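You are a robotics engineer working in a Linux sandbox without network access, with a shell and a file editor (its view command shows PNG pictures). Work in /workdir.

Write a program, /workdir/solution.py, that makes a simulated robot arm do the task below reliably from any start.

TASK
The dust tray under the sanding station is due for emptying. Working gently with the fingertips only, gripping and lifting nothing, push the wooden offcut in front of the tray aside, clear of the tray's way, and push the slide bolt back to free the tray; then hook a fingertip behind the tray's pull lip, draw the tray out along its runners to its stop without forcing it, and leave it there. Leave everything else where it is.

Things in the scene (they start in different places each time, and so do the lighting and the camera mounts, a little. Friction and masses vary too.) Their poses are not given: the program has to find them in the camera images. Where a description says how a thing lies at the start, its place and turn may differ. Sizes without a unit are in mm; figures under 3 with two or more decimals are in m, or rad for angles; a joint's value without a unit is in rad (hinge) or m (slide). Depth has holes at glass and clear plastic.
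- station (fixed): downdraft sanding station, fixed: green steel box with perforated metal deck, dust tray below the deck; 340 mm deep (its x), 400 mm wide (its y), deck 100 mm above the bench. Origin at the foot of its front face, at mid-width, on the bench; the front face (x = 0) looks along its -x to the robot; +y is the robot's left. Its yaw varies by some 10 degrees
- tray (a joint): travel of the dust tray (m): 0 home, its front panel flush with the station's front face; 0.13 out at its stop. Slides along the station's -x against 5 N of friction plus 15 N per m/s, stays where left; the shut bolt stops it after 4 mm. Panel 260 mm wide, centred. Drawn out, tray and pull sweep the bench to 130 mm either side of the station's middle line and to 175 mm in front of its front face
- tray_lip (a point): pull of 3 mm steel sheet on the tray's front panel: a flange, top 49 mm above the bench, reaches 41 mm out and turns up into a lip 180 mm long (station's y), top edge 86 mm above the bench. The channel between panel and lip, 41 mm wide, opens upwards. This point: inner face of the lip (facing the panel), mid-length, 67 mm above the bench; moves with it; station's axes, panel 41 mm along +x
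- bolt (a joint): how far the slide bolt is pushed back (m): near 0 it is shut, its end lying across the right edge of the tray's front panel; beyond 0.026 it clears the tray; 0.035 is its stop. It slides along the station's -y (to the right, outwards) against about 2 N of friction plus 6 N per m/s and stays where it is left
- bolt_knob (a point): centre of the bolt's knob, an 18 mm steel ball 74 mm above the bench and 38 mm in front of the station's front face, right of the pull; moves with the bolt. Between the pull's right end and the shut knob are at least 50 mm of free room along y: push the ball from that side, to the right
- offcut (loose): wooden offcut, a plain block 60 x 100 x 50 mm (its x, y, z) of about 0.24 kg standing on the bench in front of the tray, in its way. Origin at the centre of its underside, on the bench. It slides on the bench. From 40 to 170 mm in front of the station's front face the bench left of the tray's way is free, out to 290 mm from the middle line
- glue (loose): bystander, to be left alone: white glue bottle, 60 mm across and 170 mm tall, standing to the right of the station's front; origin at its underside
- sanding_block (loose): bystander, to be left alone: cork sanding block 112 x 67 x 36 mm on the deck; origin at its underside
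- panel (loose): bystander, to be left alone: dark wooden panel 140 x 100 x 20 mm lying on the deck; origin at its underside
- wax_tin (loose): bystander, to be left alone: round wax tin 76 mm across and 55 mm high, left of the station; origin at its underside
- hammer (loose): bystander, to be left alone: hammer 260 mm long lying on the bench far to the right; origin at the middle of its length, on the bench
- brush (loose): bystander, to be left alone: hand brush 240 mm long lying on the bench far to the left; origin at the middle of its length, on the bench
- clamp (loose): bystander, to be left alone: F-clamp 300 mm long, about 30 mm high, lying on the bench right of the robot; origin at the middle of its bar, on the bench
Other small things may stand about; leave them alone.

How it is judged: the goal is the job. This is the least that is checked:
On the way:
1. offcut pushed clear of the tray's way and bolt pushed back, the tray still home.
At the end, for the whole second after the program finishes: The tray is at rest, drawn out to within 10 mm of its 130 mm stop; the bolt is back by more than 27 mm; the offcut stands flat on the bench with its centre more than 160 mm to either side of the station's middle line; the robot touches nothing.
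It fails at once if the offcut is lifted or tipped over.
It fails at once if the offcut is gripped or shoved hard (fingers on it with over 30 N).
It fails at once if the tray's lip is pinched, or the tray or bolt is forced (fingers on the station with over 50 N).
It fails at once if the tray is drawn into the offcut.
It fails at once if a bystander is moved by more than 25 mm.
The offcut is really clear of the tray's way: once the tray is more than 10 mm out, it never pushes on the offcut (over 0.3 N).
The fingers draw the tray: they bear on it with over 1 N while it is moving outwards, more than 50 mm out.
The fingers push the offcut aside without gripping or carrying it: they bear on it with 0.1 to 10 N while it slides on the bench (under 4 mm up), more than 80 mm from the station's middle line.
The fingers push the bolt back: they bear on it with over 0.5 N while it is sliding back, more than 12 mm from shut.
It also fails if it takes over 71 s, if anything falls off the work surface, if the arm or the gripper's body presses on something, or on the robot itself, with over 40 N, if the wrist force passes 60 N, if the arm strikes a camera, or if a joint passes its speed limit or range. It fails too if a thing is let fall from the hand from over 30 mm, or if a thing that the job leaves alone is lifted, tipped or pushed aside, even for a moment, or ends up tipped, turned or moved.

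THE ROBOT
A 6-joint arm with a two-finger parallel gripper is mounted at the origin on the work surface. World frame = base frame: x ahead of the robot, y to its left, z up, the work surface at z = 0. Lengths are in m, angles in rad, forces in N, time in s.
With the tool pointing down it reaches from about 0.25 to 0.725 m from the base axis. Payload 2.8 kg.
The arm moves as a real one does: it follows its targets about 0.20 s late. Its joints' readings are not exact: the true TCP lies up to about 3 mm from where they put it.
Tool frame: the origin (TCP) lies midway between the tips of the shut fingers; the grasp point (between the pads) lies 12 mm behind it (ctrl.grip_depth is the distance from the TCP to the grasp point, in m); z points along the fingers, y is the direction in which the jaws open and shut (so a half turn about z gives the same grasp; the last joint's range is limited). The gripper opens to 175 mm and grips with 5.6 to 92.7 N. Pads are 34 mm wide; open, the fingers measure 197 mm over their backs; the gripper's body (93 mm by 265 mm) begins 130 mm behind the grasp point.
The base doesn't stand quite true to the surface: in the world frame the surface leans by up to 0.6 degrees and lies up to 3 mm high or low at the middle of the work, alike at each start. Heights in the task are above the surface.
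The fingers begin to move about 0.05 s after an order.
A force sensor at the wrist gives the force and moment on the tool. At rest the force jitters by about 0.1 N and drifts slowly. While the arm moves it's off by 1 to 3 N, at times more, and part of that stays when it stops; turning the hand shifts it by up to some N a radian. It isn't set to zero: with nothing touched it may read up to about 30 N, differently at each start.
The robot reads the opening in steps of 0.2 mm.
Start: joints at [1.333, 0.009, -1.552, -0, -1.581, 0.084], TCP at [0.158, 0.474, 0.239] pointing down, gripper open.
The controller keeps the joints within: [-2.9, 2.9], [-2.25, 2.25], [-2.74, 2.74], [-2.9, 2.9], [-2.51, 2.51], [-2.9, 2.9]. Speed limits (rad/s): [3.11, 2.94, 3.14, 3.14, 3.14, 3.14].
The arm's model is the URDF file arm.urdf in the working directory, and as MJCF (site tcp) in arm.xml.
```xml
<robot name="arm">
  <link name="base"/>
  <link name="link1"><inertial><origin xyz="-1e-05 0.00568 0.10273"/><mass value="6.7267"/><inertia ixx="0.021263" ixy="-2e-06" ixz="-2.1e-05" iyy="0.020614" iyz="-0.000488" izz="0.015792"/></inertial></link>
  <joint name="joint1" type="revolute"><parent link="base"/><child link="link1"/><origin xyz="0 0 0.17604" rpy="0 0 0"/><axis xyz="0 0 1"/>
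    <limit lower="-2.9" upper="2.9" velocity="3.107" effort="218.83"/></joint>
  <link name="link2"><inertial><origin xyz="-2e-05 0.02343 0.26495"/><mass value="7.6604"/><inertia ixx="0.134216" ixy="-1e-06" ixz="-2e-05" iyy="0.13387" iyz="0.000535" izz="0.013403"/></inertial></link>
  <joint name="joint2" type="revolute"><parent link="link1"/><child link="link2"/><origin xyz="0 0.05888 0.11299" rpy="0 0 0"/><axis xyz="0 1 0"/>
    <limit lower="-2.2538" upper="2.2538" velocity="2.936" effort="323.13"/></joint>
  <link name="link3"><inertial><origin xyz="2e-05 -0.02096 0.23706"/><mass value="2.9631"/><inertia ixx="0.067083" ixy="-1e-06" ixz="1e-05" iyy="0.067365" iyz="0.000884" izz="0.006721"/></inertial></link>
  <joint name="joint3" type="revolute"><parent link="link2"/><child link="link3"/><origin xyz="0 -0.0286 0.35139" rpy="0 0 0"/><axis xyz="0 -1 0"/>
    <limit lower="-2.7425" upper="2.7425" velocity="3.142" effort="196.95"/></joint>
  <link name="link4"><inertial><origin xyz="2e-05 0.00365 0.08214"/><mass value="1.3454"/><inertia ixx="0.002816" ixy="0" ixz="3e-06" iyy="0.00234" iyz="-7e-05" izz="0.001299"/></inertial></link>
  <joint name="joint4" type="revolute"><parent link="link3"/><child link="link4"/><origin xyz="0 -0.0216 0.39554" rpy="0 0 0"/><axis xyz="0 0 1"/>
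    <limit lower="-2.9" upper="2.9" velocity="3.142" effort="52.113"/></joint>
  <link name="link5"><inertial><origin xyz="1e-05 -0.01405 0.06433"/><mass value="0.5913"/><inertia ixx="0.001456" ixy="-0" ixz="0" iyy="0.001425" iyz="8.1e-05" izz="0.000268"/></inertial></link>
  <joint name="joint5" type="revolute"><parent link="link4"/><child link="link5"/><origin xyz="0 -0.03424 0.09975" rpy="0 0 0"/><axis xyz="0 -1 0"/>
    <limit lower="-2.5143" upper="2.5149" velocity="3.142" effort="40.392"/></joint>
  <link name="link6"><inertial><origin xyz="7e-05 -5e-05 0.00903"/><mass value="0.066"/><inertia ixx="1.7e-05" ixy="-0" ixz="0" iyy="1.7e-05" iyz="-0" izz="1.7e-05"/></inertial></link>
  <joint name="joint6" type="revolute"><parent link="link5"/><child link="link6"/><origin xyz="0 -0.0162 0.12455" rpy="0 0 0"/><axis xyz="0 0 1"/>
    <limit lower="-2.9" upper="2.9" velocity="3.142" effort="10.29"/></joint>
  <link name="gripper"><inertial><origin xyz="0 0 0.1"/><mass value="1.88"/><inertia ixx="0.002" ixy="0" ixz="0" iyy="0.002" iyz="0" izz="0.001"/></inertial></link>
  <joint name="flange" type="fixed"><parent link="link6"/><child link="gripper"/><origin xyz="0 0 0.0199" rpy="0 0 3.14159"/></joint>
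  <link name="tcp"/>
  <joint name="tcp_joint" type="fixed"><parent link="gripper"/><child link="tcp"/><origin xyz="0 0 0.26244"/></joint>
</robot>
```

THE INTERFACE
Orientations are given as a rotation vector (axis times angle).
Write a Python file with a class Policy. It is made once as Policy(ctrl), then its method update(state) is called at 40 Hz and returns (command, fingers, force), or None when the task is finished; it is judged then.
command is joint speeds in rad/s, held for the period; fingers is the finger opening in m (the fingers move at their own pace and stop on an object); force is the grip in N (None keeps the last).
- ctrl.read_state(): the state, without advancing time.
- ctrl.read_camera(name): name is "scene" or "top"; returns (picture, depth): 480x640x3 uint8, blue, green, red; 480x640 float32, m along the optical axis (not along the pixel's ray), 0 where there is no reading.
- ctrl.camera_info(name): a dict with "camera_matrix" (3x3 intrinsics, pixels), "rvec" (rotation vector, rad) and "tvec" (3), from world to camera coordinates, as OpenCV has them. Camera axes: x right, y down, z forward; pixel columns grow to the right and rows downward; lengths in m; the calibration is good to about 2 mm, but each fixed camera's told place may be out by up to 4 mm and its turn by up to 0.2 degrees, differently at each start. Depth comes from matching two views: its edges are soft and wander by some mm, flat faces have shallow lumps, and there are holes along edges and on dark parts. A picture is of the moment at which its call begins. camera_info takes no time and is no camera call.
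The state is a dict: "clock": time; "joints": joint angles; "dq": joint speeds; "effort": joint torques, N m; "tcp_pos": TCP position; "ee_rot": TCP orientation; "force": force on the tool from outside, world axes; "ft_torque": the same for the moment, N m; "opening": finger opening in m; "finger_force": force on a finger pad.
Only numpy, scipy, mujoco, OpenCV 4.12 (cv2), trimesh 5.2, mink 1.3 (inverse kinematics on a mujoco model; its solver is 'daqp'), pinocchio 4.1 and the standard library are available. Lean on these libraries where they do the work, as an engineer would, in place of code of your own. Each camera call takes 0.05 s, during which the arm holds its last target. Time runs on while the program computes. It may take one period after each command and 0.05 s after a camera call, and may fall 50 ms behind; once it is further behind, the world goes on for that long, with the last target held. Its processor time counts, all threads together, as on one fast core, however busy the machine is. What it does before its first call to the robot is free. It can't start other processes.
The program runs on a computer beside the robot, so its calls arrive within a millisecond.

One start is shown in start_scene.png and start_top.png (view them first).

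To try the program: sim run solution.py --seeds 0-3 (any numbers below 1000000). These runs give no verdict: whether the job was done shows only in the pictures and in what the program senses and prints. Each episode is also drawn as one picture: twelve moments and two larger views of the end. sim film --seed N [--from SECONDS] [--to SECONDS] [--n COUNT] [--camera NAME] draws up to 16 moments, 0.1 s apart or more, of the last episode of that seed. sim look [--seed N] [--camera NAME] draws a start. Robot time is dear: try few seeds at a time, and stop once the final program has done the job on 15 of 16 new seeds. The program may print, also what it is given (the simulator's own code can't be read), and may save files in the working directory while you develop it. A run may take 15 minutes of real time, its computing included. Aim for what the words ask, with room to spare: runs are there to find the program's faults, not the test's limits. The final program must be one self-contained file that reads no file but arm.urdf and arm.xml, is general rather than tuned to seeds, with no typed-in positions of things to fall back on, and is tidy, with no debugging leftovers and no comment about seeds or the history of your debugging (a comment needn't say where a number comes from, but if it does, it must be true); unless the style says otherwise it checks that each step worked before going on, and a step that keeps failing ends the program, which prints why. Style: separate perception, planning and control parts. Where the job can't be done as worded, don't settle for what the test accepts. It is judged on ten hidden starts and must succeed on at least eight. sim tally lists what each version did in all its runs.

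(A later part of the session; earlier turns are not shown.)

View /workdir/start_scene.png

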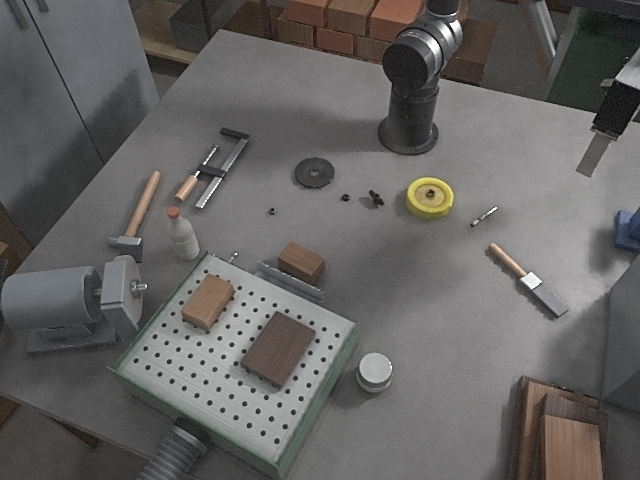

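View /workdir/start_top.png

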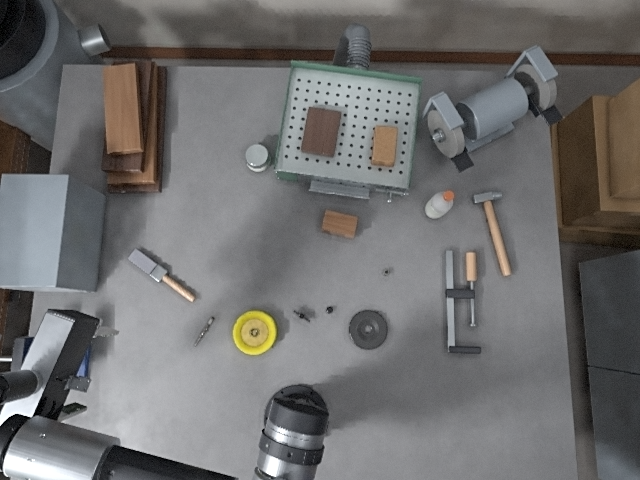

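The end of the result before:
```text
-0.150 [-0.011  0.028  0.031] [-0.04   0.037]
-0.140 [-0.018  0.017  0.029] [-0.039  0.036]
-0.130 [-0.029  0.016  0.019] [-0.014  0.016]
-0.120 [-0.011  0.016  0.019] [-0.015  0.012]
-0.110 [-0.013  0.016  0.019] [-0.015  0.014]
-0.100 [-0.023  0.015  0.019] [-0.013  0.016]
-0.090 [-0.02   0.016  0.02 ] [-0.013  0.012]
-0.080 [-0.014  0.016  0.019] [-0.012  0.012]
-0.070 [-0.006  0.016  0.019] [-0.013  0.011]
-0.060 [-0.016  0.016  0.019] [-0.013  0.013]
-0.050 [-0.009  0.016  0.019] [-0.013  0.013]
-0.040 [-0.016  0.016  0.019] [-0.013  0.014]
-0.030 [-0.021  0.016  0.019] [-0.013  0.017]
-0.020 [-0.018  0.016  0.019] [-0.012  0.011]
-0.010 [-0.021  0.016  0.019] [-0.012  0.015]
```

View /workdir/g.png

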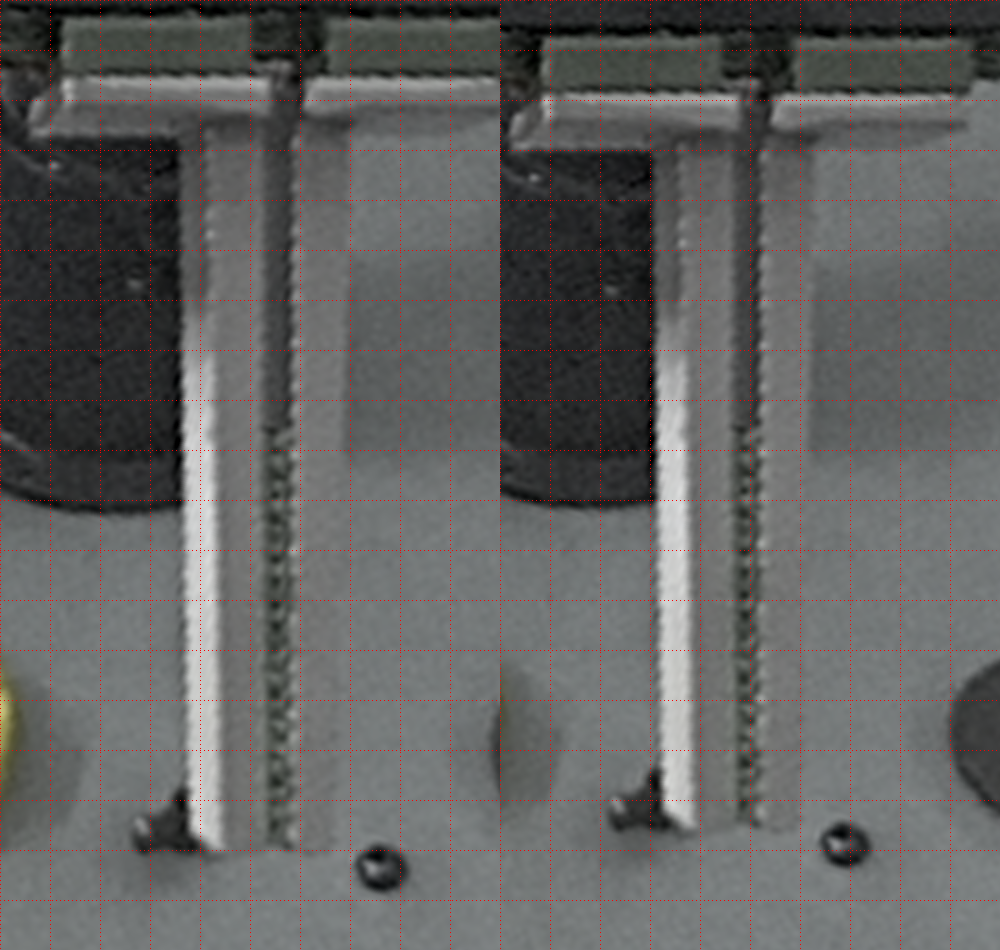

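```bash
cd /workdir; cat > solution.py <<'E'
"""Free the sanding station's dust tray and draw it out, with the shut fingertips only.

The cameras find the station, the bolt's knob and the offcut. A light touch on the pull's lip
corrects the station's fore-aft position. The bolt and the tray are moved until their stops are
felt, and the cameras confirm the results.

Lengths are in m, angles in rad, forces in N. A "pose" is (x, y, height, yaw) of the fingertips in
the station's frame, fingers pointing down; at yaw 0 the fingers' flat backs face the station's y.
"""
from collections import deque
from dataclasses import dataclass

import cv2
import mink
import mujoco
import numpy as np
from scipy import ndimage
from scipy.optimize import least_squares
from scipy.spatial.transform import Rotation

# Sizes of the things and of the hand.
DECK_DEPTH, DECK_WIDTH, DECK_HEIGHT = 0.340, 0.400, 0.100
CHANNEL_WIDTH, LIP_THICKNESS, LIP_HALF_LENGTH = 0.041, 0.003, 0.090
PULL_REACH = CHANNEL_WIDTH + LIP_THICKNESS
TRAY_TRAVEL, TRAY_HALF_WIDTH = 0.130, 0.130
BOLT_TRAVEL, KNOB_RADIUS, KNOB_REACH = 0.035, 0.009, 0.038
OFFCUT_WIDTH, OFFCUT_LENGTH, OFFCUT_HEIGHT = 0.060, 0.100, 0.050
FINGER_HALF_WIDTH, FINGER_THICKNESS = 0.017, 0.011


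class StepFailed(Exception):
    """A step did not work; the message says why."""


def rotation_2d(angle):
    return np.array([[np.cos(angle), -np.sin(angle)], [np.sin(angle), np.cos(angle)]])


# ---------------------------------------------------------------------------- perception


@dataclass
class Station:
    """The station's frame: origin and yaw in the world, and the bench plane z = a x + b y + c."""

    origin: np.ndarray
    yaw: float
    bench: np.ndarray

    def to_local(self, xy):
        return (xy - self.origin) @ rotation_2d(self.yaw)

    def to_world(self, pose):
        """The TCP's position and rotation for a pose."""
        xy = self.origin + rotation_2d(self.yaw) @ pose[:2]
        position = np.append(xy, pose[2] + self.bench @ np.append(xy, 1.0))
        return position, Rotation.from_euler("xz", [np.pi, self.yaw + pose[3]])

    def direction(self, x, y):
        return np.append(rotation_2d(self.yaw) @ (x, y), self.bench[:2] @ rotation_2d(self.yaw) @ (x, y))

    def shifted(self, dx):
        return Station(self.origin + self.direction(dx, 0)[:2], self.yaw, self.bench)


@dataclass
class Offcut:
    """Centre in the station's frame; yaw is 0 with the long side along the station's y."""

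    centre: np.ndarray
    yaw: float

    def corners(self):
        signs = np.array([[1, 1], [1, -1], [-1, -1], [-1, 1]])
        return self.centre + signs * (OFFCUT_WIDTH / 2, OFFCUT_LENGTH / 2) @ rotation_2d(self.yaw).T


class HeightMap:
    """Per pixel of one camera: world x, y and height above the bench (NaN without a reading)."""

    def __init__(self, ctrl, camera, frames):
        depths = np.array([ctrl.read_camera(camera)[1] for _ in range(frames)])
        readings = (depths > 0).sum(axis=0)
        depth = np.where(readings > frames // 2, depths.sum(axis=0) / np.maximum(readings, 1), np.nan)
        info = ctrl.camera_info(camera)
        rows, columns = np.indices(depth.shape)
        rays = np.dstack([columns, rows, np.ones_like(rows)]) @ np.linalg.inv(info["camera_matrix"]).T
        points = (rays * depth[..., None] - info["tvec"]) @ Rotation.from_rotvec(info["rvec"]).as_matrix()
        self.bench = fit_bench(points[::3, ::3].reshape(-1, 3))
        self.xy = points[..., :2]
        self.height = points[..., 2] - self.xy @ self.bench[:2] - self.bench[2]

    def level_patches(self, height, tolerance):
        """World x, y of each sizeable connected patch at the given height, largest first."""
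        mask = ndimage.binary_opening(np.abs(self.height - height) < tolerance, np.ones((3, 3)))
        labels, _ = ndimage.label(mask)
        sizes = np.bincount(labels[mask])
        return [self.xy[labels == k] for k in np.argsort(-sizes) if sizes[k] > 150]

    def points_in(self, station, x, y, height):
        """Station x, y of the points inside a box given by three (low, high) ranges."""
        points = np.dstack([station.to_local(self.xy), self.height])
        low, high = np.transpose([x, y, height])
        return points[((points > low) & (points < high)).all(axis=-1)][:, :2]


def fit_bench(points):
    """Fit a plane to the points near z = 0 within the arm's reach, trimming what stands on it."""
    points = points[(points[:, 0] > 0.2) & (np.hypot(points[:, 0], points[:, 1]) < 0.8)]
    design = np.column_stack([points[:, :2], np.ones(len(points))])
    plane = np.zeros(3)
    for tolerance in (0.02, 0.008, 0.005):
        near = np.abs(design @ plane - points[:, 2]) < tolerance
        if near.sum() < 500:
            raise StepFailed("the bench is not in view")
        plane = np.linalg.lstsq(design[near], points[near, 2], rcond=None)[0]
    return plane


def bounding_rectangle(xy):
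    """Centre, (x, y) size and yaw, within 45 degrees of zero, of the rectangle around points."""
    degrees = cv2.minAreaRect(xy.astype(np.float32))[2]
    yaw = np.radians((degrees + 45) % 90 - 45)
    aligned = xy @ rotation_2d(yaw)
    return rotation_2d(yaw) @ (aligned.min(axis=0) + aligned.max(axis=0)) / 2, np.ptp(aligned, axis=0), yaw


def outline(points, axis, sign, strip=0.01):
    """Indices of the points furthest along sign * axis, one per strip across that axis."""
    strips = np.floor(points[:, 1 - axis] / strip).astype(int)
    order = np.lexsort((-sign * points[:, axis], strips))
    return order[np.unique(strips[order], return_index=True)[1]]


def find_station(top, bench):
    """Pick the deck by its height and size, then fit the frame to its front and side edges."""
    for deck in top.level_patches(DECK_HEIGHT, 0.008):
        centre, size, yaw = bounding_rectangle(deck)
        if np.abs(size - (DECK_DEPTH, DECK_WIDTH)).max() < 0.04:
            break
    else:
        raise StepFailed("the station's deck is not in view")
    aligned = deck @ rotation_2d(yaw)
    front, left, right = (deck[outline(aligned, *side)] for side in ((0, -1), (1, 1), (1, -1)))

    def edge_errors(guess):
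        local = Station(guess[:2], guess[2], bench).to_local
        return np.concatenate([local(front)[:, 0], local(left)[:, 1] - guess[3], local(right)[:, 1] + guess[3]])

    origin = centre - rotation_2d(yaw) @ (size[0] / 2, 0)
    fit = least_squares(edge_errors, [*origin, yaw, DECK_WIDTH / 2], loss="cauchy", f_scale=0.003).x
    return Station(fit[:2], fit[2], bench)


def find_offcut(top, station):
    """The patch in front of the station that has the height and size of the offcut's top."""
    matches = []
    for patch in top.level_patches(OFFCUT_HEIGHT, 0.010):
        centre, size, yaw = bounding_rectangle(station.to_local(patch))
        if size[0] > size[1]:
            size, yaw = size[::-1], yaw + np.pi / 2
        misfit = np.abs(size - (OFFCUT_WIDTH, OFFCUT_LENGTH)).max()
        if misfit < 0.016 and -0.25 < centre[0] < -0.05 and abs(centre[1]) < 0.32:
            matches.append((misfit, Offcut(centre, yaw)))
    if not matches:
        raise StepFailed("the offcut is not seen standing in front of the station")
    return min(matches, key=lambda match: match[0])[1]


def find_knob(top, station):
    """Station y of the bolt's knob."""
    points = top.points_in(station, (-0.055, -0.026), (-0.225, -LIP_HALF_LENGTH - 0.03), (0.058, 0.095))
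    if len(points) < 5:
        raise StepFailed("the bolt's knob is not in view")
    return np.median(points[:, 1])


def find_tray_travel(top, station):
    """How far the tray is out, from the front edge of its pull. The offcut must be out of the way."""
    points = top.points_in(station, (-0.2, 0.0), (-0.07, 0.07), (0.04, 0.095))
    if len(points) < 100:
        raise StepFailed("the tray's pull is not in view")
    return -np.median(points[outline(points, 0, -1), 0]) - PULL_REACH


# ---------------------------------------------------------------------------- planning

TRANSIT_HEIGHT = 0.21  # above the glue bottle, for long moves
HOVER_HEIGHT = 0.12  # above the pull and the deck's edge
SIGHT_ERROR = 0.013  # allowance for a position known from the camera alone
TOUCH_ERROR = 0.007  # the same for a position known by touch
OFFCUT_GOAL = np.array([-0.110, 0.210])  # the middle of the free bench left of the tray's way
CREEP_SPEED = 0.006  # m/s wherever something fixed is about to be met


@dataclass
class Stroke:
    """A straight push along a station direction, in legs of (end distance, speed)."""

    start: np.ndarray
    direction: tuple
    free_run: float  # distance at which the fingers are expected to meet the thing
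    legs: list


def plan_lip_touch():
    """Creep onto the lip's outer face, passing above the offcut."""
    gap = SIGHT_ERROR + 0.003
    start = np.array([-PULL_REACH - FINGER_HALF_WIDTH - gap, -LIP_HALF_LENGTH / 2, 0.070, 0.0])
    return Stroke(start, (1, 0), gap, [(2 * gap, CREEP_SPEED)])


def plan_bolt_push(shut_knob, knob):
    """Come down midway between the pull and the shut knob, and push right as far as the stop."""
    y = (-LIP_HALF_LENGTH + shut_knob + KNOB_RADIUS) / 2
    start = np.array([-KNOB_REACH - 0.003, y, 0.062, 0.0])
    reach = y - FINGER_THICKNESS - KNOB_RADIUS
    stop = reach - shut_knob + BOLT_TRAVEL
    legs = [(stop - SIGHT_ERROR, 0.02), (stop + SIGHT_ERROR, CREEP_SPEED)]
    return Stroke(start, (0, -1), reach - knob, legs)


def plan_tray_pull(travel):
    """Come down in the middle of the channel, take up the lip slowly and draw as far as the stop."""
    start = np.array([-travel - CHANNEL_WIDTH / 2, 0.0, 0.063, np.pi / 2])
    gap = CHANNEL_WIDTH / 2 - FINGER_THICKNESS
    stop = gap + TRAY_TRAVEL - travel
    slow_from = stop - TOUCH_ERROR
    legs = [(min(gap + 0.008, slow_from), 0.012), (slow_from, 0.045), (stop + SIGHT_ERROR, CREEP_SPEED)]
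    return Stroke(start, (-1, 0), gap, legs)


def plan_offcut_push(offcut):
    """Closely spaced poses that steer the offcut to its goal, a finger's back flat on its right face.

    A block pushed at the middle of a face runs like a cart whose axle lies a little ahead of its
    centre, so that point is steered into the free lane, with limited curvature.
    """
    height, step, axle_lead, lookahead, steering_gain, max_curvature = 0.028, 0.001, 0.025, 0.10, 30.0, 8.0
    quarter_turns = round(offcut.yaw / (np.pi / 2))
    yaw = offcut.yaw - quarter_turns * np.pi / 2
    behind = axle_lead + (OFFCUT_WIDTH if quarter_turns % 2 else OFFCUT_LENGTH) / 2 + FINGER_THICKNESS
    run_up = SIGHT_ERROR + 0.005
    heading = rotation_2d(yaw)[:, 1]
    axle = offcut.centre + axle_lead * heading
    poses = [[*(axle - (behind + gap) * heading), height, yaw] for gap in np.arange(run_up, 0, -step)]
    while (axle - axle_lead * heading)[1] < OFFCUT_GOAL[1]:
        wanted = np.arctan2(axle[0] - OFFCUT_GOAL[0], lookahead)
        yaw += step * np.clip(steering_gain * (wanted - yaw), -max_curvature, max_curvature)
        heading = rotation_2d(yaw)[:, 1]
        axle = axle + step * heading
        poses.append([*(axle - behind * heading), height, yaw])
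    return np.array(poses)


def offcut_is_clear(offcut):
    return offcut.centre[1] > 0.175 and offcut.corners()[:, 1].min() > TRAY_HALF_WIDTH + 0.012


def at_height(pose, height):
    return np.array([pose[0], pose[1], height, pose[3]])


# ---------------------------------------------------------------------------- control

PERIOD = 0.025
SETTLE_TIME = 0.35  # s; the arm runs 0.2 s behind its target
MAX_JOINT_SPEED = 2.0  # rad/s
ACCELERATION = 0.2  # m/s^2 in strokes and pushes


class Arm:
    """Cartesian motions, as generators that yield one joint speed command per period."""

    def __init__(self):
        model = mujoco.MjModel.from_xml_path("arm.xml")
        self.target = mink.Configuration(model)
        self.task = mink.FrameTask("tcp", "site", position_cost=1.0, orientation_cost=0.3)
        speeds = {model.joint(k).name: MAX_JOINT_SPEED for k in range(model.njnt)}
        self.limits = [mink.ConfigurationLimit(model), mink.VelocityLimit(model, speeds)]
        self.state = None
        self.forces = deque(maxlen=6)
        self.force_zero = np.zeros(3)

    def sense(self, state):
        if self.state is None:
            self.target.update(np.array(state["joints"]))
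        self.state = state
        self.forces.append(np.array(state["force"]))

    @property
    def position(self):
        return np.array(self.state["tcp_pos"])

    @property
    def force(self):
        """Outside force on the hand since the last zeroing, lightly smoothed."""
        return (self.forces[-1] + self.forces[-2]) / 2 - self.force_zero

    def commanded(self):
        frame = self.target.get_transform_frame_to_world("tcp", "site")
        return frame.translation().copy(), Rotation.from_matrix(frame.rotation().as_matrix())

    def step_to(self, position, rotation):
        """The joint speeds that bring the target to the given TCP pose in one period."""
        goal = mink.SE3.from_rotation_and_translation(mink.SO3.from_matrix(rotation.as_matrix()), position)
        self.task.set_target(goal)
        speeds = mink.solve_ik(self.target, [self.task], PERIOD, "daqp", damping=1e-7, limits=self.limits)
        self.target.integrate_inplace(speeds, PERIOD)
        if np.linalg.norm(self.commanded()[0] - position) > 0.01:
            raise StepFailed("the arm cannot reach the place")
        return speeds

    def settle(self):
        for _ in range(round(SETTLE_TIME / PERIOD)):
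            yield np.zeros(6)

    def zero_force(self):
        yield from self.settle()
        self.force_zero = np.mean(self.forces, axis=0)

    def relieve(self):
        """Take the target back to where the arm is, so that it presses no further."""
        position, rotation = self.position, self.commanded()[1]
        for _ in range(3):
            yield self.step_to(position, rotation)

    def track(self, targets, force_limit=None):
        """Step through TCP poses, one per period; give up if the hand meets the force limit."""
        for position, rotation in targets:
            if force_limit and np.linalg.norm(self.force) > force_limit:
                yield from self.relieve()
                raise StepFailed("the fingers met unexpected resistance")
            yield self.step_to(position, rotation)

    def move(self, position, rotation, speed=0.3, force_limit=None):
        """A smooth straight move at no more than the given mean speed."""
        start, start_rotation = self.commanded()
        distance = np.linalg.norm(position - start)
        turn = (rotation * start_rotation.inv()).as_rotvec()
        duration = max(distance / speed, 2.5 * np.sqrt(distance), np.linalg.norm(turn) / 0.9, 0.3)
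        phase = np.linspace(0, 1, round(duration / PERIOD) + 1)[1:]
        shares = phase**3 * (10 - 15 * phase + 6 * phase**2)
        targets = ((start + s * (position - start), Rotation.from_rotvec(s * turn) * start_rotation) for s in shares)
        yield from self.track(targets, force_limit)

    def shift(self, offset, speed=0.3):
        position, rotation = self.commanded()
        yield from self.move(position + offset, rotation, speed)

    def follow(self, station, poses, speed, force_limit):
        """Run along closely spaced poses, speeding up and slowing down gently."""
        along = np.append(0, np.cumsum(np.linalg.norm(np.diff(poses[:, :3], axis=0), axis=1)))

        def targets():
            done = 0.0
            while done < along[-1]:
                ramp = np.sqrt(2 * ACCELERATION * min(done, along[-1] - done))
                done += np.clip(ramp, CREEP_SPEED, speed) * PERIOD
                yield station.to_world(np.array([np.interp(done, along, column) for column in poses.T]))

        yield from self.track(targets(), force_limit)

    def feel_for_stop(self, direction, legs, drag_limit, stop_rise):
        """Push along a line until something holds; return the distance gone, or None if nothing did.

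        Up to the last leg the force may reach drag_limit. In the last leg a stop is a rise of
        stop_rise over the drag measured just before that leg.
        """
        start, rotation = self.commanded()
        measured_start = self.position
        drag = deque([0.0], maxlen=12)
        done = speed = 0.0
        for index, (end, leg_speed) in enumerate(legs):
            limit = np.median(drag) + stop_rise if index == len(legs) - 1 else drag_limit
            while done < end:
                drag.append(-self.force @ direction)
                if drag[-1] > limit or np.linalg.norm(self.force) > drag_limit + stop_rise:
                    distance = (self.position - measured_start) @ direction
                    yield from self.relieve()
                    return distance
                braking = np.sqrt(CREEP_SPEED**2 + 2 * ACCELERATION * (end - done))
                speed = min(leg_speed, speed + ACCELERATION * PERIOD, braking)
                done += speed * PERIOD
                yield self.step_to(start + done * direction, rotation)
        return None


# ---------------------------------------------------------------------------- the job

ATTEMPTS = 3
LAST_START = 57.0  # s; a step begun later could not end within the time allowed
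GRIP_FORCE = 20.0
CLEAR_OF_VIEW = np.array([0.28, 0.45, 0.24]), Rotation.from_euler("xz", [np.pi, np.pi / 3])


class Policy:
    def __init__(self, ctrl):
        self.ctrl = ctrl
        self.arm = Arm()
        self.seen_station = None  # as the top camera has it: for reading its pictures
        self.station = None  # corrected by touch: for moving the arm
        self.shut_knob = self.knob = self.offcut = None
        self.tray_travel = 0.0
        self.job = self.run()

    def update(self, state):
        self.arm.sense(state)
        speeds = next(self.job, None)
        return None if speeds is None else (speeds, 0.0, GRIP_FORCE)

    def run(self):
        try:
            for step in (self.survey, self.touch_lip, self.push_bolt, self.clear_way, self.draw_tray):
                yield from self.attempt(step)
            print(f"Done: bolt back {1000 * (self.shut_knob - self.knob):.0f} mm, offcut "
                  f"{1000 * self.offcut.centre[1]:.0f} mm left, tray out {1000 * self.tray_travel:.0f} mm.")
        except StepFailed as failure:
            print(f"Gave up: {failure}.")

    def attempt(self, step):
        for _ in range(ATTEMPTS):
            if self.arm.state["clock"] > LAST_START:
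                raise StepFailed(f"no time is left for {step.__name__}")
            try:
                yield from step()
                return
            except StepFailed as failure:
                print(f"{step.__name__} failed: {failure}.")
                if self.station is not None:
                    yield from self.rise(HOVER_HEIGHT)
        raise StepFailed(f"{step.__name__} failed {ATTEMPTS} times")

    # Steps. Each checks its result and raises StepFailed if it did not work.

    def survey(self):
        yield from self.arm.settle()
        top, scene = HeightMap(self.ctrl, "top", 6), HeightMap(self.ctrl, "scene", 3)
        self.seen_station = find_station(top, (top.bench + scene.bench) / 2)
        self.offcut = find_offcut(top, self.seen_station)
        self.shut_knob = self.knob = find_knob(top, self.seen_station)
        self.station = self.seen_station

    def touch_lip(self):
        stroke = plan_lip_touch()
        distance = yield from self.make_stroke(stroke, drag_limit=4.0, stop_rise=2.0, back_off=0.008)
        if distance is None or abs(distance - stroke.free_run) > SIGHT_ERROR:
            raise StepFailed("the lip was not felt where it was seen")
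        self.station = self.station.shifted(distance - stroke.free_run)

    def push_bolt(self):
        stroke = plan_bolt_push(self.shut_knob, self.knob)
        distance = yield from self.make_stroke(stroke, drag_limit=9.0, stop_rise=3.5, back_off=0.010)
        if distance is None or distance < stroke.legs[0][0]:
            raise StepFailed("the bolt's stop was not felt where it should be")

    def clear_way(self):
        """Push the offcut aside, then see that both it and the bolt are out of the tray's way."""
        if not offcut_is_clear(self.offcut):
            try:
                yield from self.push_offcut()
            except StepFailed as failure:
                print(f"The push on the offcut ended early: {failure}.")
        yield from self.look_again()
        if not offcut_is_clear(self.offcut):
            raise StepFailed("the offcut is still in the tray's way")
        if self.shut_knob - self.knob < BOLT_TRAVEL - TOUCH_ERROR:
            yield from self.push_bolt()
            raise StepFailed("the bolt was not seen fully back")

    def push_offcut(self):
        poses = plan_offcut_push(self.offcut)
        yield from self.approach(poses[0])
        yield from self.arm.follow(self.station, poses, speed=0.05, force_limit=8.0)
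        yield from self.arm.shift(0.010 * self.station.direction(*-rotation_2d(poses[-1, 3])[:, 1]))

    def draw_tray(self):
        stroke = plan_tray_pull(self.tray_travel)
        distance = yield from self.make_stroke(stroke, drag_limit=16.0, stop_rise=4.0, back_off=stroke.free_run)
        top = yield from self.look_again()
        before, self.tray_travel = self.tray_travel, find_tray_travel(top, self.seen_station)
        if distance is None or before + distance - stroke.free_run < TRAY_TRAVEL - TOUCH_ERROR:
            raise StepFailed("the tray's stop was not felt where it should be")
        if self.tray_travel < TRAY_TRAVEL - TOUCH_ERROR:
            raise StepFailed("the tray is not seen at its stop")

    # Movements that the steps share.

    def rise(self, height):
        position = self.arm.commanded()[0]
        climb = height + self.station.bench @ np.append(position[:2], 1.0) - position[2]
        if climb > 0.005:
            yield from self.arm.shift(np.array([0.0, 0.0, climb]))

    def approach(self, pose):
        """Go over a pose and come straight down to it, watching the force."""
        near = np.linalg.norm((self.station.to_world(pose)[0] - self.arm.position)[:2]) < 0.2
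        height = HOVER_HEIGHT if near else TRANSIT_HEIGHT
        yield from self.rise(height)
        yield from self.arm.move(*self.station.to_world(at_height(pose, height)))
        if not near:
            yield from self.arm.move(*self.station.to_world(at_height(pose, HOVER_HEIGHT)))
        yield from self.arm.zero_force()
        yield from self.arm.move(*self.station.to_world(pose), speed=0.05, force_limit=6.0)
        yield from self.arm.zero_force()

    def make_stroke(self, stroke, drag_limit, stop_rise, back_off):
        """Make a stroke and let go; return the distance at which a stop was felt, or None."""
        direction = self.station.direction(*stroke.direction)
        yield from self.approach(stroke.start)
        distance = yield from self.arm.feel_for_stop(direction, stroke.legs, drag_limit, stop_rise)
        yield from self.arm.shift(-back_off * direction, speed=0.02)
        return distance

    def look_again(self):
        """Take the arm out of the top camera's view and find the offcut and the knob anew."""
        yield from self.rise(TRANSIT_HEIGHT)
        yield from self.arm.move(*CLEAR_OF_VIEW)
        yield from self.arm.settle()
        top = HeightMap(self.ctrl, "top", 6)
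        self.offcut = find_offcut(top, self.seen_station)
        self.knob = find_knob(top, self.seen_station)
        return top
E
cat > off.py <<'E'
import pickle,glob,time,itertools,numpy as np,cv2
from solution import *
np.set_printoptions(precision=4,suppress=True,linewidth=200)
class C:
    def __init__(s,d): s.d=d;s.it={n:itertools.cycle(d[n]) for n in('top','scene')}
    def read_camera(s,n): return next(s.it[n])
    def camera_info(s,n): return s.d[n+'_info']
ims=[]
for f in sorted(glob.glob('data/*.pk')):
    d=pickle.load(open(f,'rb'));c=C(d);t=time.process_time()
    top=HeightMap(c,'top',4);sc=HeightMap(c,'scene',3);S=find_station(top,(top.bench+sc.bench)/2);o=find_offcut(top,S);k=find_knob(top,S)
    sz=[bounding_rectangle(S.to_local(p))[1] for p in top.level_patches(.05,.01) if np.linalg.norm(S.to_local(p).mean(0)-o.centre)<.02]
    print(S.origin,'%.2f'%np.degrees(S.yaw),S.bench,o.centre,'%.1f'%np.degrees(o.yaw),sz,'%.4f'%k,'%.2fs'%(time.process_time()-t))
    P=plan_offcut_push(o)
    xx,yy=np.meshgrid(np.arange(.03,-.21,-.0007),np.arange(.33,-.33,-.0007),indexing='ij')
    W=np.dstack([xx,yy])@rotation_2d(S.yaw).T+S.origin
    W=np.dstack([W,.05+W@top.bench[:2]+top.bench[2]]);I=d['top_info']
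    uv=cv2.projectPoints(W.reshape(-1,3),I['rvec'],I['tvec'],I['camera_matrix'],None)[0].reshape(*xx.shape,2).astype(np.float32)
    im=cv2.remap(np.mean([a for a,b in d['top']],0).astype(np.uint8),uv[...,0],uv[...,1],cv2.INTER_CUBIC)
    px=lambda p:np.c_[(.33-p[:,1])/.0007,(.03-p[:,0])/.0007].astype(np.int32)
    cv2.polylines(im,[px(o.corners())],True,(0,255,0));cv2.polylines(im,[px(P)],False,(0,0,255))
    for p in P[18::40].tolist()+[P[-1]]:
        cv2.polylines(im,[px(Offcut(np.array(p[:2])+.061*rotation_2d(p[3])[:,1],p[3]).corners())],True,(255,200,0))
    cv2.polylines(im,[px(np.array([[0,.2],[0,.09],[-.044,.09],[-.044,-.09],[0,-.09],[0,-.2]]))],False,(0,255,255))
    ims.append(im)
cv2.imwrite('g.png',np.hstack([np.vstack(ims[:4]),np.vstack(ims[4:8])]))
E
python off.py
```

View /workdir/g.png

```text
[ 0.7051 -0.0132] -4.09 [-0.0003 -0.006  -0.0008] [-0.1247 -0.0004] -20.3 [array([0.0588, 0.0992])] -0.1553 0.41s
[ 0.6085 -0.0061] -8.54 [-0.0005 -0.0058  0.001 ] [-0.1181  0.0093] 2.9 [array([0.0558, 0.0954])] -0.1567 0.24s
[0.6594 0.0515] -7.07 [ 0.0013 -0.0065 -0.0005] [-0.1219 -0.0401] -12.2 [array([0.0631, 0.0997])] -0.1544 0.21s
[0.6799 0.0454] 6.05 [ 0.0017 -0.0093 -0.0006] [-0.1219 -0.0345] 11.6 [array([0.0596, 0.0958])] -0.1559 0.19s
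[0.5912 0.0006] -3.95 [ 0.0004 -0.0086 -0.0013] [-0.1284 -0.0144] -26.6 [array([0.0572, 0.0974])] -0.1524 0.22s
[ 0.7043 -0.042 ] -4.65 [ 0.0012 -0.0079 -0.0012] [-0.1164 -0.0613] 19.0 [array([0.0598, 0.0994])] -0.1540 0.19s
[0.5368 0.0684] -2.25 [ 0.0019 -0.0076 -0.0017] [-0.1232  0.0162] 9.7 [array([0.056 , 0.0937])] -0.1581 0.20s
[ 0.6285 -0.0742] -7.38 [-0.001  -0.0072 -0.001 ] [-0.1266  0.0343] 20.9 [array([0.0607, 0.0974])] -0.1552 0.22s
```

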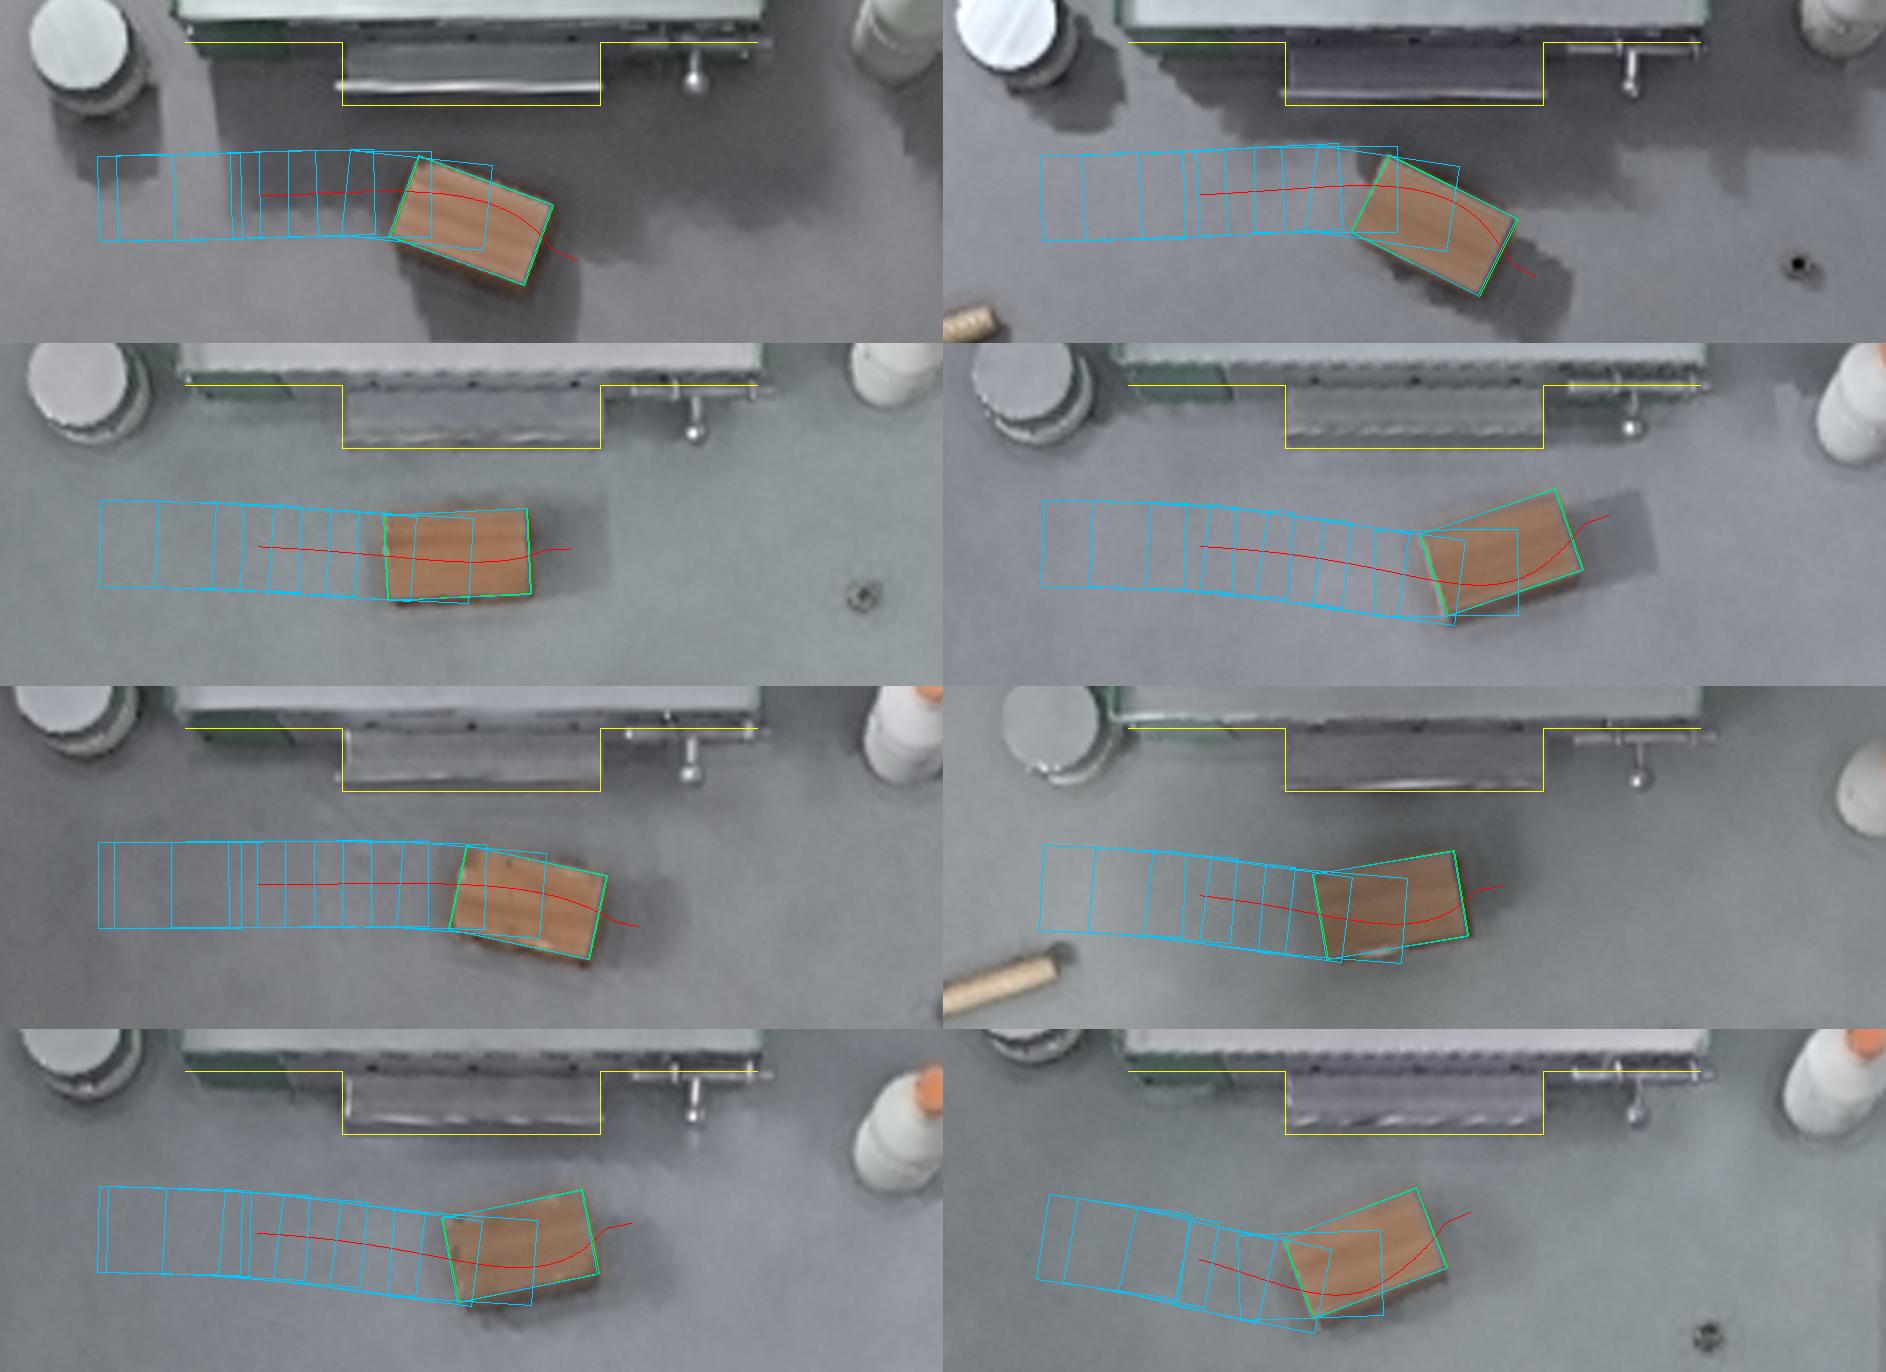

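```bash
cd /workdir; sed -i 's/= 0.028, 0.001, 0.025/= 0.030, 0.001, 0.025/' solution.py; mkdir -p logs; cat > wrap.txt <<'E'

import pickle, os
_P=Policy
class Policy(_P):
    def __init__(s,c):
        super().__init__(c); s.log=[]; s.tops=[]
    def make_stroke(s,stroke,**k):
        d=yield from super().make_stroke(stroke,**k)
        print('t=%.1f stroke'%s.arm.state['clock'],stroke.direction,'past free run',None if d is None else round(1000*(d-stroke.free_run),1))
        return d
    def look_again(s):
        top=yield from super().look_again()
        s.tops.append((top.xy,top.height,s.ctrl.read_camera('top')[0]))
        print('t=%.1f look'%s.arm.state['clock'],s.offcut.centre.round(3),round(np.degrees(s.offcut.yaw)),'miny %.3f'%s.offcut.corners()[:,1].min(),'bolt %.4f'%(s.shut_knob-s.knob),'tray %.4f'%find_tray_travel(top,s.seen_station))
        return top
    def update(s,st):
        r=super().update(st)
        if s.station is not None:
            if not s.log: print('station',s.station.origin.round(3),round(np.degrees(s.station.yaw),1),'offcut',s.offcut.centre.round(3),round(np.degrees(s.offcut.yaw)))
            R=rotation_2d(s.station.yaw);f=np.array(st['force'])-s.arm.force_zero;p=np.array(st['tcp_pos'])
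            s.log.append([st['clock'],*s.station.to_local(p[:2]),p[2]-s.station.bench@[*p[:2],1],*(f[:2]@R),f[2],st['opening']])
        if r is None:
            n='logs/%.3f_%.3f.pk'%tuple(s.seen_station.origin);print(n)
            pickle.dump((np.array(s.log),s.tops,(s.seen_station.origin,s.seen_station.yaw)),open(n,'wb'))
        return r
E
cat > plot.py <<'E'
import pickle,sys,numpy as np,cv2
ims=[]
for f in sys.argv[1:]:
    L=pickle.load(open(f,'rb'))[0];im=np.full((480,1800,3),255,np.uint8);t=L[:,0]*28
    for s in range(0,64,2): cv2.line(im,(s*28,0),(s*28,480),(225,)*3);cv2.putText(im,str(s),(s*28,475),0,.4,(0,0,0))
    for v in range(-15,16,5): cv2.line(im,(0,320-v*9),(1800,320-v*9),(200,)*3);cv2.putText(im,str(v),(0,320-v*9),0,.4,(0,0,0))
    for k,c in enumerate([(0,0,255),(0,160,0),(255,0,0)]):
        cv2.polylines(im,[np.c_[t,100-L[:,1+k]*350].astype(np.int32)],False,c)
        cv2.polylines(im,[np.c_[t,320-L[:,4+k]*9].astype(np.int32)],False,c)
    ims.append(im)
cv2.imwrite('g.png',np.vstack(ims))
E
cat solution.py wrap.txt > dev.py; sim run dev.py --seeds 0-1; python plot.py logs/*.pk
```

View /workdir/g.png

```text
seed 0: ran (43.5 s)
  peaks (forces smoothed over 0.04 s; joint_speed as a share of its limit): {'wrist_N': 14.09, 'joint_speed': 0.48}
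  printed:
    station [ 0.608 -0.006] -8.5 offcut [-0.118  0.01 ] 3
    t=7.9 stroke (1, 0) past free run -5.4
    t=15.8 stroke (0, -1) past free run 33.3
    t=27.6 look [-0.114  0.211] 2 miny 0.160 bolt 0.0316 tray -0.0002
    t=38.9 stroke (-1, 0) past free run 129.9
    t=41.9 look [-0.113  0.212] -1 miny 0.161 bolt 0.0321 tray 0.1311
    Done: bolt back 32 mm, offcut 212 mm left, tray out 131 mm.
    logs/0.608_-0.006.pk
seed 1: ran (47.08 s)
  peaks (forces smoothed over 0.04 s; joint_speed as a share of its limit): {'wrist_N': 14.49, 'joint_speed': 0.5}
  printed:
    station [ 0.705 -0.013] -4.2 offcut [-0.125  0.   ] -20
    t=9.8 stroke (1, 0) past free run 4.8
    t=18.4 stroke (0, -1) past free run 38.0
    t=30.9 look [-0.108  0.215] 2 miny 0.163 bolt 0.0331 tray 0.0010
    t=42.3 stroke (-1, 0) past free run 129.9
    t=45.4 look [-0.107  0.215] 2 miny 0.164 bolt 0.0331 tray 0.1299
    Done: bolt back 33 mm, offcut 215 mm left, tray out 130 mm.
    logs/0.705_-0.013.pk
seed 0 drawn, picture: /workdir/pics/film_11_0.png
seed 1 drawn, picture: /workdir/pics/film_11_1.png
2 run
```

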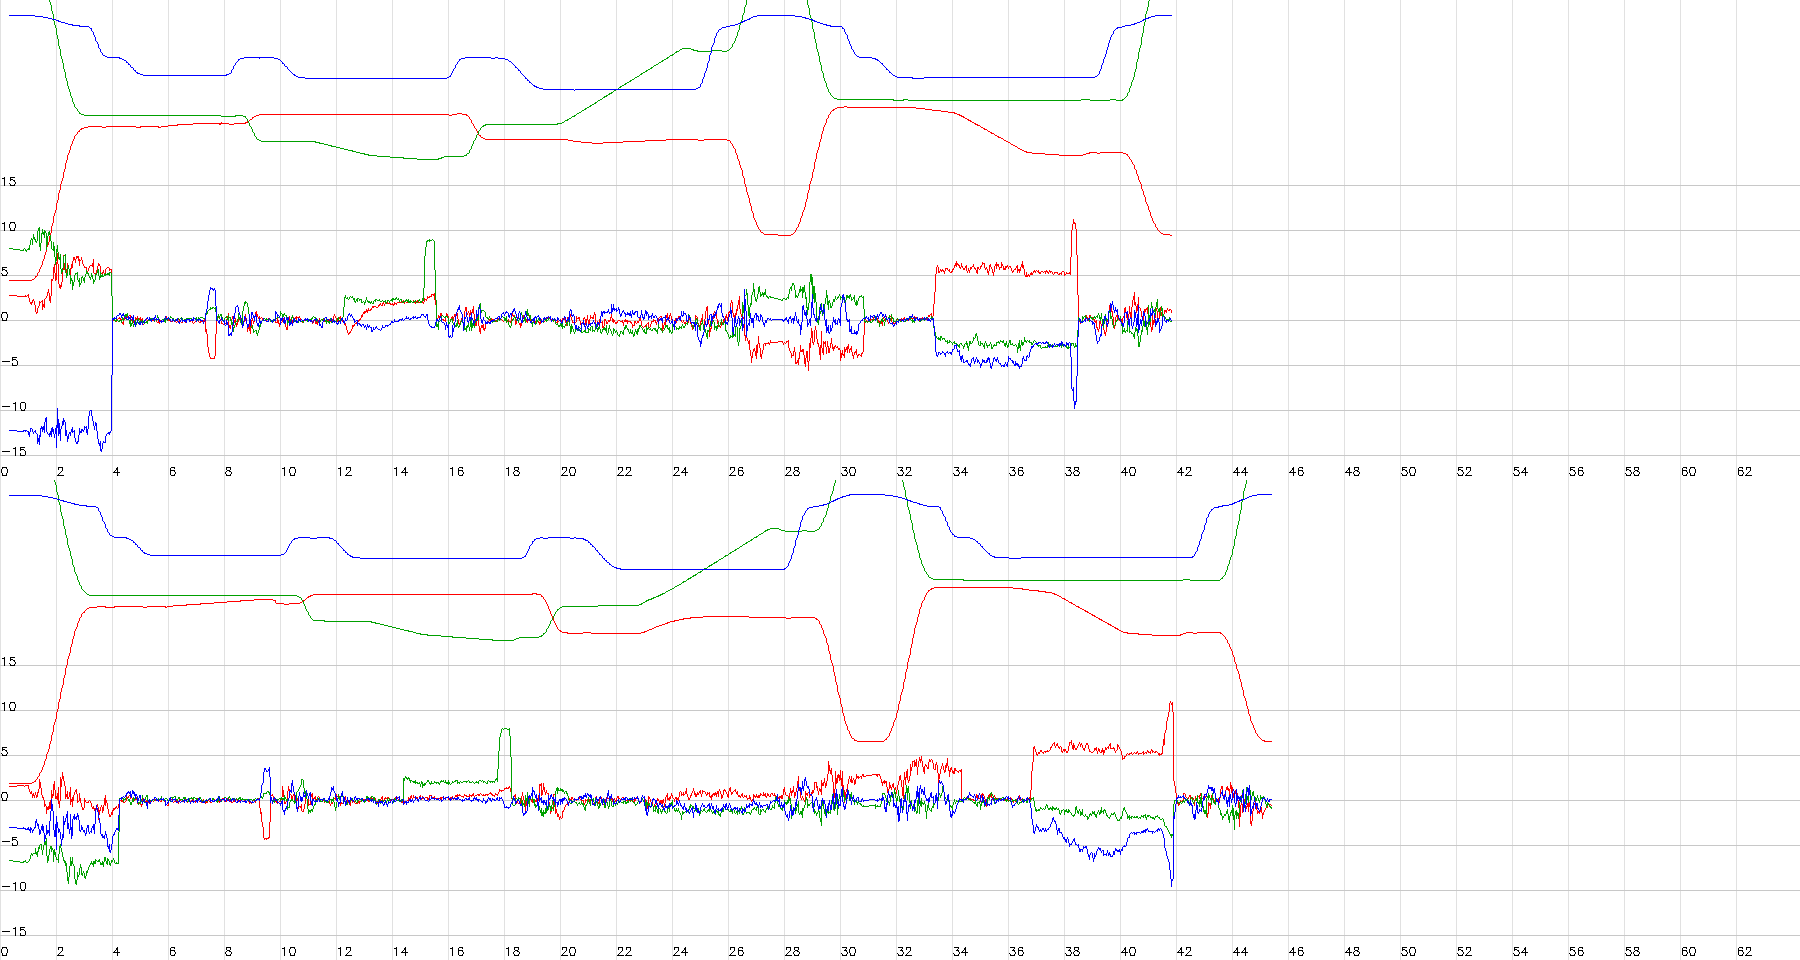

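View /workdir/pics/film_11_1.png

```bash
cd /workdir; cat > an.py <<'E'
import pickle,sys,numpy as np,cv2
for f in sys.argv[1:]:
    L,tops,_=pickle.load(open(f,'rb'))
    b=L[(L[:,3]<.066)&(L[:,3]>.055)&(L[:,2]<-.1)&(L[:,1]>-.05)];c=b[b[:,5]>1.0]
    t=L[(L[:,3]<.066)&(abs(L[:,2])<.01)&(L[:,0]>25)];ct=t[t[:,4]>2]
    o=L[L[:,3]<.035]
    l=L[(L[:,0]>4.6)&(L[:,0]<b[0,0])&(L[:,3]<.075)&(L[:,2]>-.06)]
    print(f,'lip F %.1f |'%-l[:,4].min(),'bolt felt %.1f Fmax %.1f |'%(1000*(c[0,2]-c[:,2].min()),b[:,5].max()),'tray gap %.1f felt %.1f drag %.1f Fmax %.1f |'%(1000*(t[0,1]-ct[0,1]),1000*(ct[0,1]-ct[:,1].min()),np.median(ct[:,4]),t[:,4].max()),'|F| %.1f'%np.linalg.norm(t[:,4:7],axis=1).max(),'offcut |F| %.1f'%np.linalg.norm(o[:,4:7],axis=1).max())
E
python an.py logs/*.pk
```

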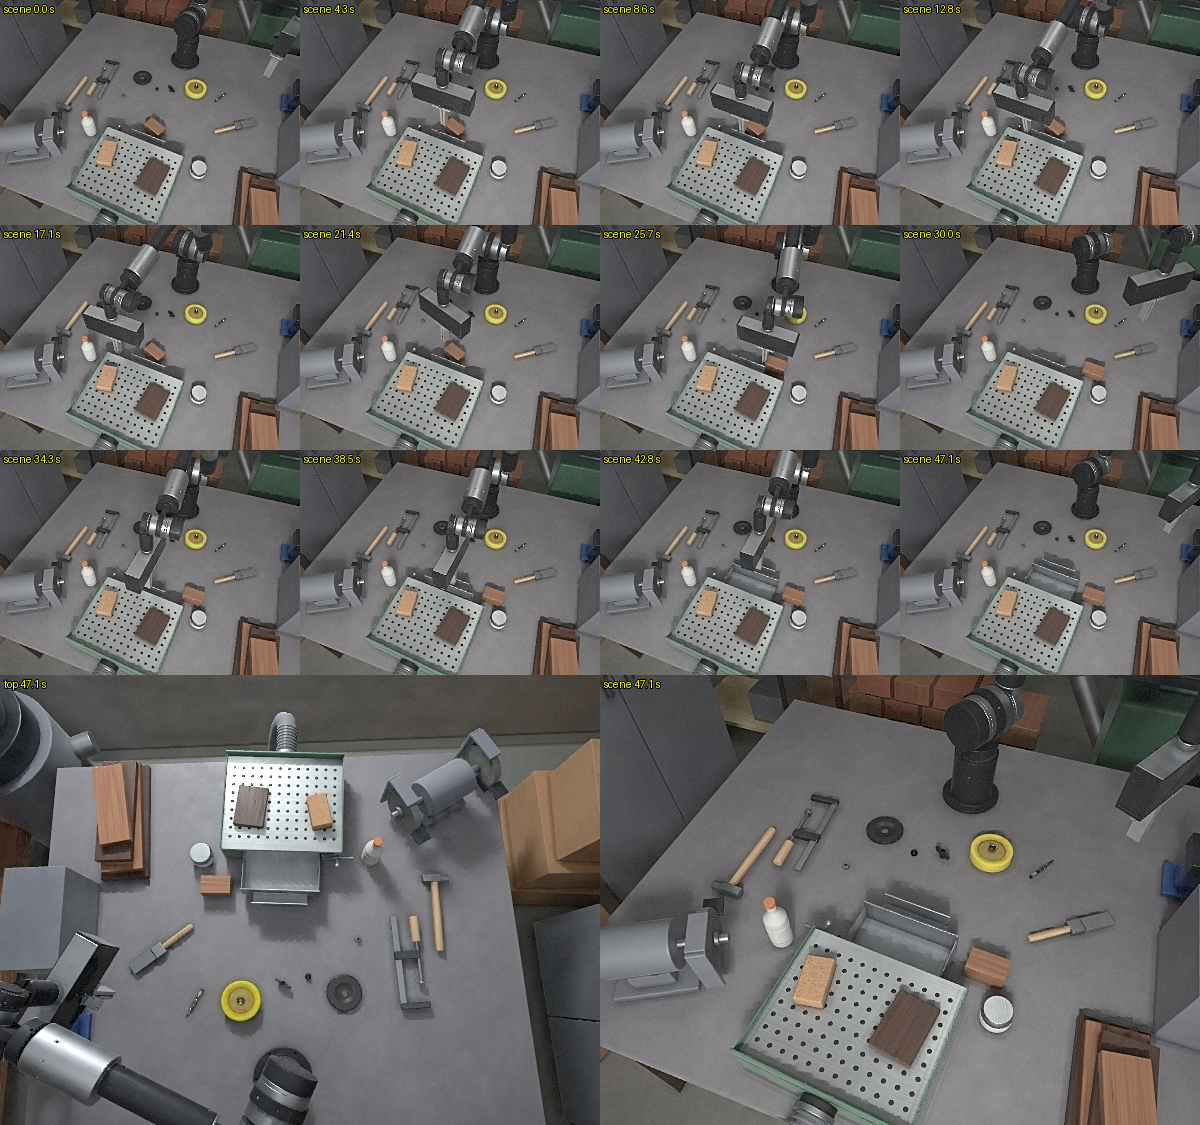

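```text
logs/0.608_-0.006.pk lip F 4.3 | bolt felt 29.9 Fmax 9.0 | tray gap 9.1 felt 130.0 drag 5.6 Fmax 11.2 | |F| 14.8 offcut |F| 2.2
logs/0.705_-0.013.pk lip F 4.4 | bolt felt 30.0 Fmax 8.0 | tray gap 8.9 felt 130.2 drag 5.5 Fmax 10.9 | |F| 14.9 offcut |F| 2.5
```

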